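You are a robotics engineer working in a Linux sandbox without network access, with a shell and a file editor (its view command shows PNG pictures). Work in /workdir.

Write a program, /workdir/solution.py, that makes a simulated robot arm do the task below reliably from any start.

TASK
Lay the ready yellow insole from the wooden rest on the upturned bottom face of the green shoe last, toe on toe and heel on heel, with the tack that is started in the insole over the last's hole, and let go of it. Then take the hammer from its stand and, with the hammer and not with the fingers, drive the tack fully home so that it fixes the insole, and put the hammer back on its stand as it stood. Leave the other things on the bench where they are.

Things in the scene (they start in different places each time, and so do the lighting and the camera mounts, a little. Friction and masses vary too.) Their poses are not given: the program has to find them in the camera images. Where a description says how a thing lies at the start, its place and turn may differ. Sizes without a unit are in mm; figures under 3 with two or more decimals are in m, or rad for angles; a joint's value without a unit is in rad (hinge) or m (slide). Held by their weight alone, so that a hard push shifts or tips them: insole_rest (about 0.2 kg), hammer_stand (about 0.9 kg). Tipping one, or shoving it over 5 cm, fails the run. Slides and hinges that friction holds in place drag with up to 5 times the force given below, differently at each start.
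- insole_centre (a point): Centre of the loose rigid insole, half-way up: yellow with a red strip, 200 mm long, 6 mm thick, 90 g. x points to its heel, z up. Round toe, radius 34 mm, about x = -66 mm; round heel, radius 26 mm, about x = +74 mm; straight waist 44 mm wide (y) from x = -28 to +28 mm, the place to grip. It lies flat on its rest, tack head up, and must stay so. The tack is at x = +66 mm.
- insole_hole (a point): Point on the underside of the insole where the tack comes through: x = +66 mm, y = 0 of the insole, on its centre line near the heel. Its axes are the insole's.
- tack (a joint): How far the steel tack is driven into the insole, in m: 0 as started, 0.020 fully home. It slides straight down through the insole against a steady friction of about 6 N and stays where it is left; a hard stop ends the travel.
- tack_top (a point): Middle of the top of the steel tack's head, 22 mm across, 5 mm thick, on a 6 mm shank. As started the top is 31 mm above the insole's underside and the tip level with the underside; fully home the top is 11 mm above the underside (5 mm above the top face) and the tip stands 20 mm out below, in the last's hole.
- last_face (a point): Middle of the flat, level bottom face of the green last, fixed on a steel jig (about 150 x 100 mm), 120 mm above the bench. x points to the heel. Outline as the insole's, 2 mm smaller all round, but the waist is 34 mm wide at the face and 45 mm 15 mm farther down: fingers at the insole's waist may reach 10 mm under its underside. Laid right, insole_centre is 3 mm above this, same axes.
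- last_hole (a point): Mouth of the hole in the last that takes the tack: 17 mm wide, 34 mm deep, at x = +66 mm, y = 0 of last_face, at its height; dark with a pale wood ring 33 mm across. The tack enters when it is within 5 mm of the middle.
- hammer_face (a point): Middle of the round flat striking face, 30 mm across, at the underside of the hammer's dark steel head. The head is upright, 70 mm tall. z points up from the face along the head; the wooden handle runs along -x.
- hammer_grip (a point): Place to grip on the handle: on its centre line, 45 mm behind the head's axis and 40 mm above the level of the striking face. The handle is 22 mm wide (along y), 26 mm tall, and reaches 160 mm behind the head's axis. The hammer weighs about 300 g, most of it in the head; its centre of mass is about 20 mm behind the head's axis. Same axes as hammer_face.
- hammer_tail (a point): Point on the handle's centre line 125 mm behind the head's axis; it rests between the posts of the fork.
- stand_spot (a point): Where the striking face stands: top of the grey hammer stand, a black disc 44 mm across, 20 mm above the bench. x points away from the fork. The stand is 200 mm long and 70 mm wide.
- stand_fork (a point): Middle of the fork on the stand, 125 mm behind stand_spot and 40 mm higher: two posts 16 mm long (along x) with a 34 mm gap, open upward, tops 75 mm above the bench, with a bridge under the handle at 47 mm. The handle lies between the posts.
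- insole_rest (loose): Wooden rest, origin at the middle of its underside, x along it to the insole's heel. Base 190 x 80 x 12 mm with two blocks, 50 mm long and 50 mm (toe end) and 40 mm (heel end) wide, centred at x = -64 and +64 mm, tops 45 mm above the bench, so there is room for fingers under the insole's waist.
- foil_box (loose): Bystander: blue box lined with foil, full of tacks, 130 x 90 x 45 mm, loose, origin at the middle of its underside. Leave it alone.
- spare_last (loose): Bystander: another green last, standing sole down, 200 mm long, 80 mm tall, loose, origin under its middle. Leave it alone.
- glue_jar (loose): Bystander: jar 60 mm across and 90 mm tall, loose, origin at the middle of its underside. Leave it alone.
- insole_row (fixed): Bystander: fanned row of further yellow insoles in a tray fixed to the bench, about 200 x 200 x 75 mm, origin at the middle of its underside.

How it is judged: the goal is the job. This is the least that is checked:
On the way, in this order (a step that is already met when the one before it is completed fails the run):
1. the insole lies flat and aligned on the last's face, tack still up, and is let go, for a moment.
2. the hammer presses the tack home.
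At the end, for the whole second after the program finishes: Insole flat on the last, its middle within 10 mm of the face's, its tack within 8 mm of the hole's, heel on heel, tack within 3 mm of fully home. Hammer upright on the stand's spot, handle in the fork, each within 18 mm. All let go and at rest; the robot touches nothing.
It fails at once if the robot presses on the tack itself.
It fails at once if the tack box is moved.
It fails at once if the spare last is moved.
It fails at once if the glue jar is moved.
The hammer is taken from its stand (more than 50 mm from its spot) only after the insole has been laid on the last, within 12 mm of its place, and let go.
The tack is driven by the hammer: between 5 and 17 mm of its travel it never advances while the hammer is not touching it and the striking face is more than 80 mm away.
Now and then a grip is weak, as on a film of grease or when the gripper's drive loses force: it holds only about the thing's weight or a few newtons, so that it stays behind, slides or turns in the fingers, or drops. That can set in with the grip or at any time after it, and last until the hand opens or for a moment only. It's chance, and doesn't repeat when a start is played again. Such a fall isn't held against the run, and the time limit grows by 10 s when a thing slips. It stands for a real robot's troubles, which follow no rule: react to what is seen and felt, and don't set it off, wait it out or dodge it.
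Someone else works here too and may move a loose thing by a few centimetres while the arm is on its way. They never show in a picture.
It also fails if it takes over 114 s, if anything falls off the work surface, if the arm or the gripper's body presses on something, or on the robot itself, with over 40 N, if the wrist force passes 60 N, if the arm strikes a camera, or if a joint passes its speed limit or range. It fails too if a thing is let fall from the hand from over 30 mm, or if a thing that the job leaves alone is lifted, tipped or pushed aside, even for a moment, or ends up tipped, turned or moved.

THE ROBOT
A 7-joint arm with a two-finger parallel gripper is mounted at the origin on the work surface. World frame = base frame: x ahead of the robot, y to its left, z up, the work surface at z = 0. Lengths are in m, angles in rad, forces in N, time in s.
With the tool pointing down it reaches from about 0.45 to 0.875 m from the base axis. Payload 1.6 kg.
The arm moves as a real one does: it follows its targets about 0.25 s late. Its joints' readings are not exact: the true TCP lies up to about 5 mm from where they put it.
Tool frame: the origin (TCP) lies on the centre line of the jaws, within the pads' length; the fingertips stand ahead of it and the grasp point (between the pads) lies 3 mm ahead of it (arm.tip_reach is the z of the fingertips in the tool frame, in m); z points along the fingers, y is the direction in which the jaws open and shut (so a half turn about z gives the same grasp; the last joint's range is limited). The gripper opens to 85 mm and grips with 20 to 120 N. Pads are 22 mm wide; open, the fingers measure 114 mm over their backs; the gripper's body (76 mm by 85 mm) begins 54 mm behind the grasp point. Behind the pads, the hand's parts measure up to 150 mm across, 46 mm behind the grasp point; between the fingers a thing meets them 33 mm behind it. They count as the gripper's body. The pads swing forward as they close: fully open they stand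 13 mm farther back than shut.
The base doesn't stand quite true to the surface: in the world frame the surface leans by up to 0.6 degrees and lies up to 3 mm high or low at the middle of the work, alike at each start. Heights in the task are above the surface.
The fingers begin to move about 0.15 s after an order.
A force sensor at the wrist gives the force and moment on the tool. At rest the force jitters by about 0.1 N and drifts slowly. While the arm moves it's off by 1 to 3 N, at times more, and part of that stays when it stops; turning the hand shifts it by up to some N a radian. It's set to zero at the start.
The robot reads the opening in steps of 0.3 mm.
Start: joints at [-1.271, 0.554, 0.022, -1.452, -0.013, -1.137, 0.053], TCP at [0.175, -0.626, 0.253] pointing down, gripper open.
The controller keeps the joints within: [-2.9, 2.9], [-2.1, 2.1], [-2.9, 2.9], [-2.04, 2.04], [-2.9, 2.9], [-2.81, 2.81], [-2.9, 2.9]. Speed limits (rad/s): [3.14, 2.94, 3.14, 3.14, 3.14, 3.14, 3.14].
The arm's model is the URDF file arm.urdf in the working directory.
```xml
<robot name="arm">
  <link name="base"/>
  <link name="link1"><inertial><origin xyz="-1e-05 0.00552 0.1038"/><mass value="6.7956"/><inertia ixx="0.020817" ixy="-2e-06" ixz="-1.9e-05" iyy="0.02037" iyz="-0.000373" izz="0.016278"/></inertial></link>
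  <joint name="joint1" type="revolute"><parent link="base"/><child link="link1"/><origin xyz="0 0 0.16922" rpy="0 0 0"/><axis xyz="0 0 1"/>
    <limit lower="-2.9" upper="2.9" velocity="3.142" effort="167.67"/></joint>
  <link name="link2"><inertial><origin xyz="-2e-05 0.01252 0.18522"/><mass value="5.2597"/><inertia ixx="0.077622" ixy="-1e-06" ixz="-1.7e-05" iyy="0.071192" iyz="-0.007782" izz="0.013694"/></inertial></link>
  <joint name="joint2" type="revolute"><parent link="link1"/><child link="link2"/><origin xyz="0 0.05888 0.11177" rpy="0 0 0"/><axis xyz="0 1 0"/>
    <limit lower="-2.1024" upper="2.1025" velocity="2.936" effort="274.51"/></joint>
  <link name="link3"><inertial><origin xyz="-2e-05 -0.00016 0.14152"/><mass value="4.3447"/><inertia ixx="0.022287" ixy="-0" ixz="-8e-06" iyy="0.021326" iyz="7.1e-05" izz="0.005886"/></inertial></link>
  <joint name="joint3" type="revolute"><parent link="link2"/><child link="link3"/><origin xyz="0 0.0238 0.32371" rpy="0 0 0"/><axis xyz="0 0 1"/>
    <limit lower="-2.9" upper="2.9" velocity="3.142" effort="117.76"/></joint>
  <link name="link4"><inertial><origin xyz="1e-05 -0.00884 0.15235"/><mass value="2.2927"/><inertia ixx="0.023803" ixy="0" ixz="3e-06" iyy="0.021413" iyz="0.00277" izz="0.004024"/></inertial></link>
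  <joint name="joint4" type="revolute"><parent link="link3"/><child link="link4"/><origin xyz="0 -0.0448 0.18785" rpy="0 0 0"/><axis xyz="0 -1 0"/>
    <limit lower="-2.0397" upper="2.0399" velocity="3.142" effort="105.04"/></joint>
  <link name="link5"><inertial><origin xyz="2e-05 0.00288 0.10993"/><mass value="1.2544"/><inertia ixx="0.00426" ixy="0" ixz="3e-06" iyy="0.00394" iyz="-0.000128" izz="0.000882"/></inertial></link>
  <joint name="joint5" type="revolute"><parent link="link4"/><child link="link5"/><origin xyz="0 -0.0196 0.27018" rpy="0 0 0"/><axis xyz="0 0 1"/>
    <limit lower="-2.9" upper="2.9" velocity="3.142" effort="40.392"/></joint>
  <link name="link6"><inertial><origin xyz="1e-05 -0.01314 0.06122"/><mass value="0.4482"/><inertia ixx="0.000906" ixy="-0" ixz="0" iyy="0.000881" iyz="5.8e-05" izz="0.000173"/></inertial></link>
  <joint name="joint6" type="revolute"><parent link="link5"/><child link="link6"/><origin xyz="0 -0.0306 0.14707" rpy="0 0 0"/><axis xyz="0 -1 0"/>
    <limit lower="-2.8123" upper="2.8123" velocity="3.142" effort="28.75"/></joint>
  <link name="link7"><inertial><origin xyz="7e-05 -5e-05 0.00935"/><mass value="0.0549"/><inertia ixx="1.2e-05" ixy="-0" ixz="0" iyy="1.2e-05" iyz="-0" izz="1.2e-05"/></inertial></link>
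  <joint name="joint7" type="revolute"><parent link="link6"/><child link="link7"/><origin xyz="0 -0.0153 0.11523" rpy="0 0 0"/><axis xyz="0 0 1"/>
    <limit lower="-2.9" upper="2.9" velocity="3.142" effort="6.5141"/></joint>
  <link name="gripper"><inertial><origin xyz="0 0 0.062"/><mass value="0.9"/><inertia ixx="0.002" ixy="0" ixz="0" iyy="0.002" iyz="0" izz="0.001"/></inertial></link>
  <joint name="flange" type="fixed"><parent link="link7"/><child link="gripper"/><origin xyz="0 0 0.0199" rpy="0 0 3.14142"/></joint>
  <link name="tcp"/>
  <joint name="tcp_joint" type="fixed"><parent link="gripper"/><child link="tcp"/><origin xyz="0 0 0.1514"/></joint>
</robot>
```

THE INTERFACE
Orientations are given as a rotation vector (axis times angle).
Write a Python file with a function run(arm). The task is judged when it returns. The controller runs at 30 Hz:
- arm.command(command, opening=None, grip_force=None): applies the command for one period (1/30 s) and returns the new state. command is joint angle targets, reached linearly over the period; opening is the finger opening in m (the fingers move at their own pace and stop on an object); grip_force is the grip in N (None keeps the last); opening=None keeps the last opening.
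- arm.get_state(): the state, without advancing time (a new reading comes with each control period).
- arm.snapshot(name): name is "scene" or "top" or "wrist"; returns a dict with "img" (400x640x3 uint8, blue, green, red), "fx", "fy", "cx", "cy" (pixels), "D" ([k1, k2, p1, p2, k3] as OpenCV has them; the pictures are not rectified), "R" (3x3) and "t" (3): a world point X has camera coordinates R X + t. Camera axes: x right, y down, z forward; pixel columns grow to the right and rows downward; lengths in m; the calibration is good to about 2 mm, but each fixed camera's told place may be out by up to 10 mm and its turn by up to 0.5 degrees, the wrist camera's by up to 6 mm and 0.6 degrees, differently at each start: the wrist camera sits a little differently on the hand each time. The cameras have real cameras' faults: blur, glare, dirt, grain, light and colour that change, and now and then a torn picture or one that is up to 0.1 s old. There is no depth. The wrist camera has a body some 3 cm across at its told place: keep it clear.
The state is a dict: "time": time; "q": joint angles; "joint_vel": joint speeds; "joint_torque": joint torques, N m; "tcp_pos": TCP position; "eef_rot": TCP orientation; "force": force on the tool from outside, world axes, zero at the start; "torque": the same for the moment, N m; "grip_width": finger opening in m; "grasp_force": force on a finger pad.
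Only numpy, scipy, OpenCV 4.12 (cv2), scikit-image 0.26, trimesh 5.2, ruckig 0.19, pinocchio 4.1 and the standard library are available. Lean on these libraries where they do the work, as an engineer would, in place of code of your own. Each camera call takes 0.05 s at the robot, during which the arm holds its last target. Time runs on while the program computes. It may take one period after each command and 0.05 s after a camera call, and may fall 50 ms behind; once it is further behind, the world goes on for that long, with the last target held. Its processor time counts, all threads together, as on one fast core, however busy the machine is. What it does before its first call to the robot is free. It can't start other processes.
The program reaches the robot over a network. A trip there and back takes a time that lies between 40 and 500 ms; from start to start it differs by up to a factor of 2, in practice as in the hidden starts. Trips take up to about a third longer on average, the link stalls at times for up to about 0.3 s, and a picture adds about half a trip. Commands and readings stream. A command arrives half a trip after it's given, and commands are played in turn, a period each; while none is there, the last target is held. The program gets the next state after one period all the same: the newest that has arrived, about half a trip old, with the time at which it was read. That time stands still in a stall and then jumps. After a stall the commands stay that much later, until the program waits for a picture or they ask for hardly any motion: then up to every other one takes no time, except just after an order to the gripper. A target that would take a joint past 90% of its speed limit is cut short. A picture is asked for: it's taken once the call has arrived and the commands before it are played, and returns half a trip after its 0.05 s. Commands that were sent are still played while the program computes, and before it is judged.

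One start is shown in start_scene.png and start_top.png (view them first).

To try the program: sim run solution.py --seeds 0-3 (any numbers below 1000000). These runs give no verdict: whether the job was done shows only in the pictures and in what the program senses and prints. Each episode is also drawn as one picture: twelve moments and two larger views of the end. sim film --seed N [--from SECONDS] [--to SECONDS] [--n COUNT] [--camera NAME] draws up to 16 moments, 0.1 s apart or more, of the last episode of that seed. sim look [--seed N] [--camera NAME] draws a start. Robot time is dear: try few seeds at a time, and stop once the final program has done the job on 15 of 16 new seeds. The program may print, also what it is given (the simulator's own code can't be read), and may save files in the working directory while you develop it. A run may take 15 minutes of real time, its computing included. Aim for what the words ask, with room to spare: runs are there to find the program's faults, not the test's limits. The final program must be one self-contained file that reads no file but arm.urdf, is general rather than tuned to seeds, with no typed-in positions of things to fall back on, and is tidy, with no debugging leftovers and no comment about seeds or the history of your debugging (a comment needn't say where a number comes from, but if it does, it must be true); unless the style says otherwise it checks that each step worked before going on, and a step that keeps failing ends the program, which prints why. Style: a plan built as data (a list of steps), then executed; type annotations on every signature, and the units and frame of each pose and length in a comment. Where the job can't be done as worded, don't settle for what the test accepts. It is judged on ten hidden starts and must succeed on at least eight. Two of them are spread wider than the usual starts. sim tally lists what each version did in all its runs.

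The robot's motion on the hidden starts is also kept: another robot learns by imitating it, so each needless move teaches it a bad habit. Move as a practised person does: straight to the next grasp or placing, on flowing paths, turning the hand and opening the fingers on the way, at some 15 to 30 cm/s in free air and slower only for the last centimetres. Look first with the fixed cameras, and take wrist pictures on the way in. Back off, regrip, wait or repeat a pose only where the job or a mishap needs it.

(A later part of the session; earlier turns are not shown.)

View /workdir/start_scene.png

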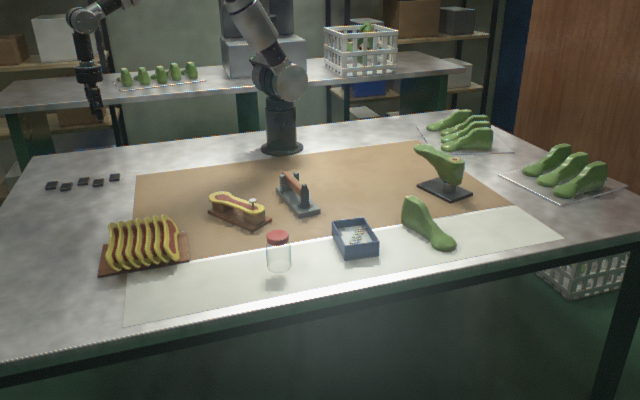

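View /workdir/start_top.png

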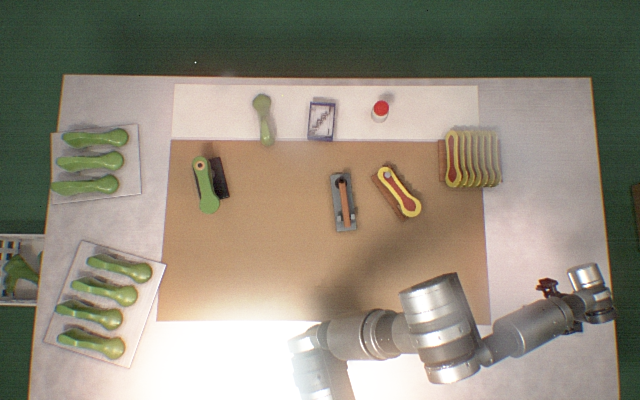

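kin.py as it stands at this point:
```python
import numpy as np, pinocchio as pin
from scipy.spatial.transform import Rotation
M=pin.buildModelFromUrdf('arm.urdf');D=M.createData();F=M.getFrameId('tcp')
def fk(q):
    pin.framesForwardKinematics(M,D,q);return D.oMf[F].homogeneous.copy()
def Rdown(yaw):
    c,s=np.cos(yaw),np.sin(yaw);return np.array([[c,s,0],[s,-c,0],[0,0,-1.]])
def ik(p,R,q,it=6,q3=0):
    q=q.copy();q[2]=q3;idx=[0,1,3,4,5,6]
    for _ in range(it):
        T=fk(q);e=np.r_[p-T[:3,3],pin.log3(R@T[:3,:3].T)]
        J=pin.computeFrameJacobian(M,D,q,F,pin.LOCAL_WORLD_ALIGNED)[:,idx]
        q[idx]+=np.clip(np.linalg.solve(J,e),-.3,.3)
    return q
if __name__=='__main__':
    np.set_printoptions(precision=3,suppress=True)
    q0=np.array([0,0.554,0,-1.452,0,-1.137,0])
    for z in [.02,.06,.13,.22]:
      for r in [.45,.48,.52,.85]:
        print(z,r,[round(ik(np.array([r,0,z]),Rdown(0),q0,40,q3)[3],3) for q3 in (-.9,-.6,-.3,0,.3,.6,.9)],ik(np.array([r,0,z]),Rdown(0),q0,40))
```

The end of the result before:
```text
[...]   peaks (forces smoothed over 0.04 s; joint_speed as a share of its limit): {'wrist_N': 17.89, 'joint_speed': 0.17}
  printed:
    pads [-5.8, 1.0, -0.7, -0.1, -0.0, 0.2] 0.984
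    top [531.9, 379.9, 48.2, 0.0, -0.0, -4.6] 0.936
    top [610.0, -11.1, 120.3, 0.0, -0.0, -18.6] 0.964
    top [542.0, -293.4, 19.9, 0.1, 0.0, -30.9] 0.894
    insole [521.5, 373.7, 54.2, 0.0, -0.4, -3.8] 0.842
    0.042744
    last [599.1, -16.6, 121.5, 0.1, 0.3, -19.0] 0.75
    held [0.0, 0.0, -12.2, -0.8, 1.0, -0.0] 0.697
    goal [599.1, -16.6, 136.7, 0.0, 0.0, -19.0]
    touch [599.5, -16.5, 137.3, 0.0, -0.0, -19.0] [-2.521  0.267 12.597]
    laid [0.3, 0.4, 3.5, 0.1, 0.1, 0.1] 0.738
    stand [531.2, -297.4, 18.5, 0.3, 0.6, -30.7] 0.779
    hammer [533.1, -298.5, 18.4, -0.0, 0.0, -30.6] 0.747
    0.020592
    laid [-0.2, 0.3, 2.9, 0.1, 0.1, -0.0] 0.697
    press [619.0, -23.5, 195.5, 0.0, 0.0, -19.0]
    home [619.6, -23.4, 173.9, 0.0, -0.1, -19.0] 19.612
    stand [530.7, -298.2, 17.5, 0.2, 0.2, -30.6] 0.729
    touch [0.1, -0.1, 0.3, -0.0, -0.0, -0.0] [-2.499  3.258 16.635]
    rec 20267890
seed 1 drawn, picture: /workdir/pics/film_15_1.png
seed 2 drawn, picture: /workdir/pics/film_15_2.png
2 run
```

View /workdir/pics/film_15_1.png

```bash
cd /workdir; cat > show.py <<'E'
import pickle,sys,cv2,numpy as np
from kin import fk
log,p=pickle.load(open(f'data/r_{sys.argv[1]}.pkl','rb'))
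I=[cv2.putText(x[1]['img'].copy(),f"{i} {x[2]['time']:.1f}",(5,20),0,.6,(0,0,255),2) for i,x in enumerate(p)][int(sys.argv[2]) if len(sys.argv)>2 else 2:][:12]
while len(I)%3:I.append(I[0]*0)
cv2.imwrite('m.png',np.vstack([np.hstack(I[i:i+3]) for i in range(0,len(I),3)]))
t=np.array([s['time'] for _,_,s in log]);W=1900
rows=[([[s['force'][k] for _,_,s in log] for k in range(3)],-10,50),([[fk(q)[2,3]*1000 for q,_,s in log],[s['tcp_pos'][2]*1000 for _,_,s in log]],0,260),([[s['grip_width']*1000 for _,_,s in log],[s['grasp_force'] for _,_,s in log]],0,130),([[s['torque'][k] for _,_,s in log] for k in range(3)],-1.5,1.5)]
O=[]
for C,lo,hi in rows:
    im=np.full((300,W,3),255,'u1')
    for k in range(0,int(t[-1]),2):x=int(k/t[-1]*W);im[:,x]=220;cv2.putText(im,str(k),(x,12),0,.4,(0,0,0))
    for y in np.linspace(lo,hi,7):v=int(299-(y-lo)/(hi-lo)*299);im[v]=200;cv2.putText(im,f'{y:.1f}',(0,v),0,.4,(0,0,0))
    for c,col in zip(C,[(0,0,255),(0,160,0),(255,0,0)]):cv2.polylines(im,[np.c_[t/t[-1]*W,299-(np.array(c)-lo)/(hi-lo)*299].astype('i4')],False,col)
    O.append(im)
cv2.imwrite('m2.png',np.vstack(O))
E
python show.py 20263518; python -c "
import pickle;from kin import fk
log,p=pickle.load(open('data/r_20263518.pkl','rb'))
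for i,(q,o,s) in enumerate(log):
  if s['force'][2]>1.5 and i%3==0:print(i,round(s['time'],2),round(fk(q)[2,3]*1e3,2),(s['tcp_pos']*1e3).round(2),s['force'].round(1),s['torque'].round(2))"
```

View /workdir/m.png

View /workdir/m2.png

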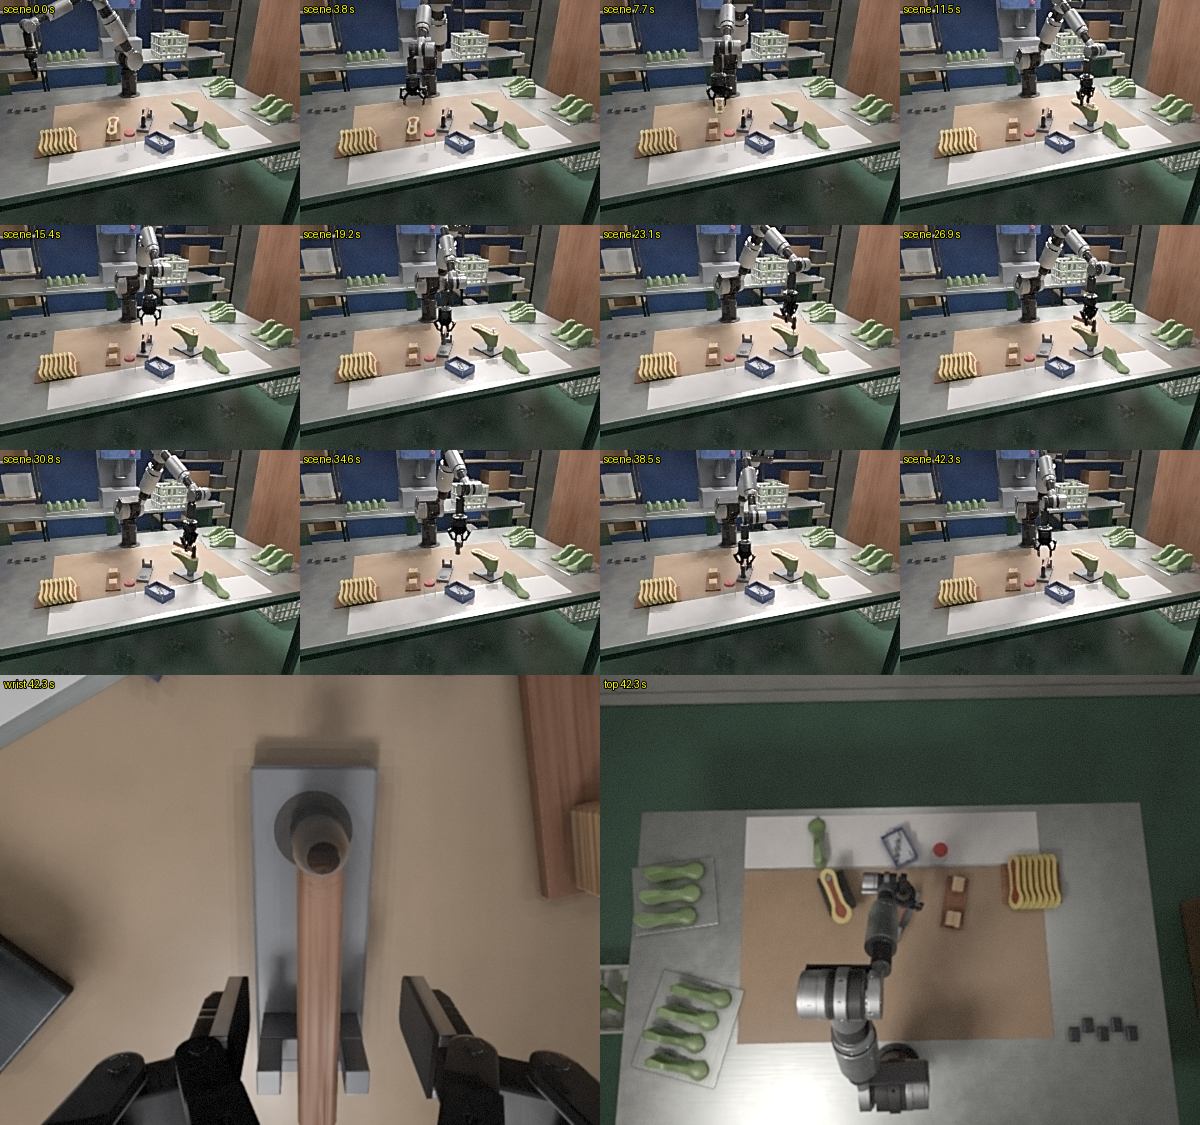

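```text
156 6.4 60.31 [ 575.27 -229.79   60.63] [-1.   1.1 17.8] [-0.02  0.24  0.01]
159 6.51 61.14 [ 575.27 -229.79   60.64] [-0.4  1.2 13.1] [0.01 0.14 0.01]
162 6.6 66.92 [ 575.27 -229.79   60.64] [-0.5  1.2 13.1] [-0.    0.14  0.01]
165 6.71 80.52 [ 575.26 -229.8    60.65] [-0.6  1.2 13.1] [0.   0.14 0.01]
168 6.81 101.74 [ 575.26 -229.79   60.66] [-0.1  1.  10.6] [-0.05  0.07  0.  ]
321 12.23 137.82 [585.51 191.81 139.31] [-0.9  0.6  3.5] [0.01 0.16 0.03]
324 12.34 137.82 [585.6  191.84 139.28] [-1.6  0.3  7.1] [-0.02  0.31  0.03]
327 12.43 137.82 [585.65 191.85 139.26] [-2.   0.1  9.1] [-0.04  0.39  0.03]
330 12.53 137.82 [585.7  191.87 139.25] [-2.4  0.1 10.5] [-0.05  0.45  0.02]
333 12.64 137.82 [585.74 191.88 139.25] [-2.6  0.1 11.2] [-0.07  0.47  0.03]
336 12.74 137.82 [585.76 191.89 139.25] [-2.6 -0.  11.5] [-0.08  0.49  0.03]
339 12.84 137.82 [585.76 191.9  139.24] [-2.6  0.1 11.5] [-0.08  0.5   0.03]
342 12.94 137.82 [585.77 191.88 139.24] [-2.6  0.  11.6] [-0.08  0.49  0.02]
477 18.39 62.96 [552.51 -40.24  63.29] [-0.7  2.  13.7] [0.38 0.14 0.01]
480 18.51 64.9 [552.51 -40.24  63.29] [-0.8  2.  13.9] [0.39 0.14 0.01]
483 18.61 73.18 [552.51 -40.24  63.29] [-0.7  2.  13.8] [0.39 0.15 0.  ]
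486 18.71 89.45 [552.51 -40.24  63.29] [-0.8  2.  13.8] [0.39 0.14 0.  ]
621 23.52 192.39 [606.12 199.51 196.59] [-0.8  0.8  3. ] [0.03 0.06 0.02]
624 23.61 191.59 [606.36 199.59 196.41] [-2.1  0.5  8.6] [0.05 0.11 0.03]
627 23.71 190.79 [606.57 199.67 196.09] [-1.9  0.4  8.7] [0.02 0.1  0.02]
630 23.82 189.99 [606.57 199.67 195.27] [-2.   0.3  8.8] [0.04 0.1  0.03]
633 23.92 189.19 [606.57 199.68 194.44] [-2.1  0.4  8.7] [0.06 0.11 0.03]
636 24.02 188.39 [606.57 199.68 193.64] [-2.1  0.8  8.6] [0.08 0.12 0.03]
639 24.11 187.59 [606.57 199.68 192.9 ] [-2.2  0.6  8.6] [0.09 0.13 0.03]
642 24.22 186.79 [606.56 199.67 192.03] [-2.3  0.9  8.8] [0.11 0.13 0.04]
645 24.31 185.99 [606.55 199.68 191.29] [-2.2  0.7  8.8] [0.12 0.15 0.04]
648 24.42 185.19 [606.55 199.68 190.42] [-2.3  0.9  8.6] [0.14 0.15 0.04]
651 24.52 184.39 [606.55 199.68 189.61] [-2.2  1.1  8.5] [0.16 0.15 0.05]
654 24.62 183.59 [606.54 199.68 188.81] [-2.3  1.1  8.6] [0.17 0.16 0.06]
657 24.71 182.79 [606.53 199.7  188.07] [-2.4  1.3  8.6] [0.19 0.17 0.06]
660 24.82 181.99 [606.53 199.69 187.21] [-2.4  1.3  8.7] [0.21 0.18 0.06]
663 24.91 181.19 [606.53 199.7  186.47] [-2.4  1.2  8.6] [0.22 0.19 0.06]
666 25.02 181.19 [606.52 199.7  185.59] [-2.4  1.2  8.7] [0.24 0.2  0.07]
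669 25.12 181.19 [606.52 199.7  184.79] [-2.4  1.4  8.8] [0.25 0.2  0.07]
672 25.22 181.19 [606.51 199.7  184.  ] [-2.4  1.6  8.8] [0.28 0.21 0.07]
675 25.32 181.19 [606.51 199.7  183.41] [-2.4  1.7  8.8] [0.29 0.21 0.08]
678 25.42 181.19 [606.52 199.71 183.12] [-2.5  1.6  8.8] [0.28 0.19 0.07]
681 25.52 180.99 [606.52 199.71 183.  ] [-2.5  1.6  8.7] [0.28 0.2  0.07]
684 25.62 180.79 [606.52 199.7  182.95] [-2.5  1.6  8.7] [0.27 0.21 0.08]
687 25.72 180.59 [606.52 199.71 182.93] [-2.5  1.6  8.6] [0.27 0.21 0.08]
690 25.82 180.39 [606.52 199.71 182.86] [-2.6  1.6  8.7] [0.28 0.21 0.08]
693 25.92 180.19 [606.52 199.71 182.73] [-2.5  1.6  8.7] [0.28 0.21 0.08]
696 26.0 179.99 [606.52 199.71 182.58] [-2.5  1.6  8.8] [0.28 0.21 0.08]
699 26.12 179.79 [606.52 199.71 182.36] [-2.5  1.5  8.7] [0.29 0.22 0.07]
702 26.22 179.59 [606.52 199.71 182.17] [-2.5  1.6  8.7] [0.3  0.22 0.08]
705 26.32 179.39 [606.52 199.7  181.98] [-2.5  1.6  8.7] [0.3  0.23 0.08]
708 26.41 179.19 [606.52 199.71 181.79] [-2.6  1.6  8.6] [0.3  0.22 0.09]
711 26.52 178.99 [606.52 199.72 181.57] [-2.5  1.6  8.6] [0.3  0.22 0.08]
714 26.62 178.79 [606.51 199.71 181.37] [-2.5  1.7  8.5] [0.31 0.23 0.08]
717 26.72 178.59 [606.51 199.71 181.17] [-2.7  1.7  8.6] [0.32 0.23 0.08]
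720 26.82 178.39 [606.5  199.76 180.97] [-2.3  0.6  8.7] [0.1  0.16 0.04]
723 26.92 178.19 [606.5  199.76 180.78] [-2.3  0.7  8.8] [0.12 0.15 0.04]
726 27.0 177.99 [606.5  199.75 180.61] [-2.2  0.7  8.7] [0.12 0.15 0.04]
729 27.12 177.79 [606.49 199.76 180.36] [-2.3  0.7  8.7] [0.13 0.17 0.04]
732 27.22 177.59 [606.49 199.76 180.17] [-2.2  0.7  8.6] [0.13 0.16 0.04]
735 27.31 177.39 [606.49 199.76 179.99] [-2.3  0.7  8.6] [0.13 0.17 0.05]
738 27.42 177.19 [606.49 199.76 179.77] [-2.3  0.8  8.6] [0.14 0.16 0.04]
741 27.52 176.99 [606.49 199.76 179.57] [-2.4  0.7  8.6] [0.14 0.17 0.04]
744 27.62 176.79 [606.49 199.77 179.37] [-2.3  0.9  8.7] [0.15 0.18 0.05]
747 27.72 176.59 [606.48 199.77 179.16] [-2.4  0.9  8.6] [0.15 0.18 0.05]
750 27.82 176.39 [606.48 199.77 178.96] [-2.4  0.9  8.8] [0.16 0.18 0.05]
753 27.92 176.19 [606.48 199.76 178.75] [-2.5  0.9  8.6] [0.16 0.18 0.05]
756 28.02 175.99 [606.48 199.77 178.56] [-2.4  1.   8.7] [0.17 0.18 0.05]
759 28.12 175.79 [606.48 199.76 178.35] [-2.3  1.   8.8] [0.17 0.19 0.05]
762 28.2 175.59 [606.47 199.77 178.19] [-2.4  1.1  8.7] [0.17 0.19 0.06]
765 28.32 175.39 [606.47 199.77 177.95] [-2.3  0.9  8.7] [0.18 0.19 0.06]
768 28.42 175.19 [606.47 199.77 177.76] [-2.3  1.   8.7] [0.18 0.19 0.06]
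771 28.52 174.99 [606.48 199.77 177.55] [-2.3  0.9  8.8] [0.19 0.2  0.06]
774 28.61 174.79 [606.48 199.77 177.37] [-2.4  0.9  8.7] [0.2  0.2  0.06]
777 28.72 174.59 [606.48 199.77 177.14] [-2.4  1.   8.7] [0.19 0.2  0.06]
780 28.82 174.39 [606.47 199.77 176.94] [-2.4  1.1  8.7] [0.2  0.21 0.06]
783 28.92 174.19 [606.47 199.77 176.75] [-2.5  1.1  8.6] [0.2  0.21 0.06]
786 29.02 173.99 [606.46 199.76 176.54] [-2.4  1.2  8.6] [0.21 0.2  0.06]
789 29.12 173.79 [606.47 199.77 176.36] [-2.7  1.2  9.4] [0.21 0.24 0.06]
792 29.21 173.59 [606.46 199.76 176.33] [-2.9  1.1 10.4] [0.21 0.28 0.06]
795 29.31 173.39 [606.61 199.79 176.3 ] [-3.2  0.5 11.4] [0.09 0.26 0.05]
798 29.42 173.19 [606.6  199.79 176.27] [-3.5  0.5 12.5] [0.09 0.31 0.05]
801 29.52 172.99 [606.77 199.83 176.21] [-3.5  0.3 13.3] [0.07 0.29 0.04]
804 29.62 172.79 [606.81 199.81 176.2 ] [-3.9  0.7 14.3] [0.18 0.34 0.06]
807 29.71 172.59 [606.89 199.83 176.16] [-4.1  0.3 15.3] [0.12 0.34 0.05]
810 29.82 172.39 [606.89 199.83 176.13] [-4.6  0.2 16.2] [0.1  0.38 0.05]
813 29.91 172.25 [607.04 199.83 176.08] [-4.5  0.5 17.4] [0.19 0.37 0.06]
816 30.02 172.25 [607.03 199.81 176.05] [-5.2  0.6 18.4] [0.21 0.44 0.07]
819 30.12 172.25 [607.21 199.85 176.01] [-5.2  0.  19.4] [0.11 0.39 0.06]
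822 30.22 172.25 [607.21 199.86 175.99] [-5.4 -0.  20.2] [0.1  0.42 0.06]
825 30.32 172.25 [607.2  199.85 175.98] [-5.6 -0.  20.6] [0.1  0.44 0.06]
828 30.73 172.28 [607.2  199.85 175.97] [-5.7 -0.1 20.8] [0.09 0.45 0.06]
831 30.84 174.23 [607.2  199.85 175.98] [-5.6 -0.  20.8] [0.09 0.45 0.06]
834 30.94 182.28 [607.2  199.85 175.97] [-5.7  0.  20.7] [0.1  0.46 0.06]
837 31.04 195.03 [607.2  199.85 175.98] [-5.7 -0.1 20.8] [0.09 0.45 0.05]
840 31.14 207.66 [607.19 199.85 175.98] [-5.2  0.1 20.2] [0.12 0.36 0.05]
1026 37.98 61.93 [552.35 -40.26  63.37] [-0.7  1.2  2.1] [0.16 0.14 0.  ]
1029 38.08 61.93 [552.34 -40.27  63.33] [-1.7  1.7  7.3] [ 0.28  0.3  -0.01]
1032 38.17 61.93 [552.34 -40.27  63.32] [-2.1  2.  10.2] [ 0.34  0.37 -0.01]
1035 38.27 61.93 [552.33 -40.26  63.31] [-2.6  2.3 13.3] [ 0.42  0.47 -0.01]
1038 38.38 61.93 [552.33 -40.27  63.3 ] [-3.   2.5 14.6] [ 0.45  0.52 -0.02]
1041 38.48 61.93 [552.33 -40.27  63.3 ] [-3.   2.4 15. ] [ 0.45  0.54 -0.02]
1044 38.58 61.93 [552.34 -40.27  63.3 ] [-3.3  2.4 15.2] [ 0.46  0.55 -0.02]
1047 38.68 61.93 [552.33 -40.27  63.3 ] [-3.3  2.5 15.4] [ 0.46  0.56 -0.01]
1050 38.78 61.93 [552.33 -40.28  63.3 ] [-3.2  2.5 15.4] [ 0.46  0.56 -0.01]
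```

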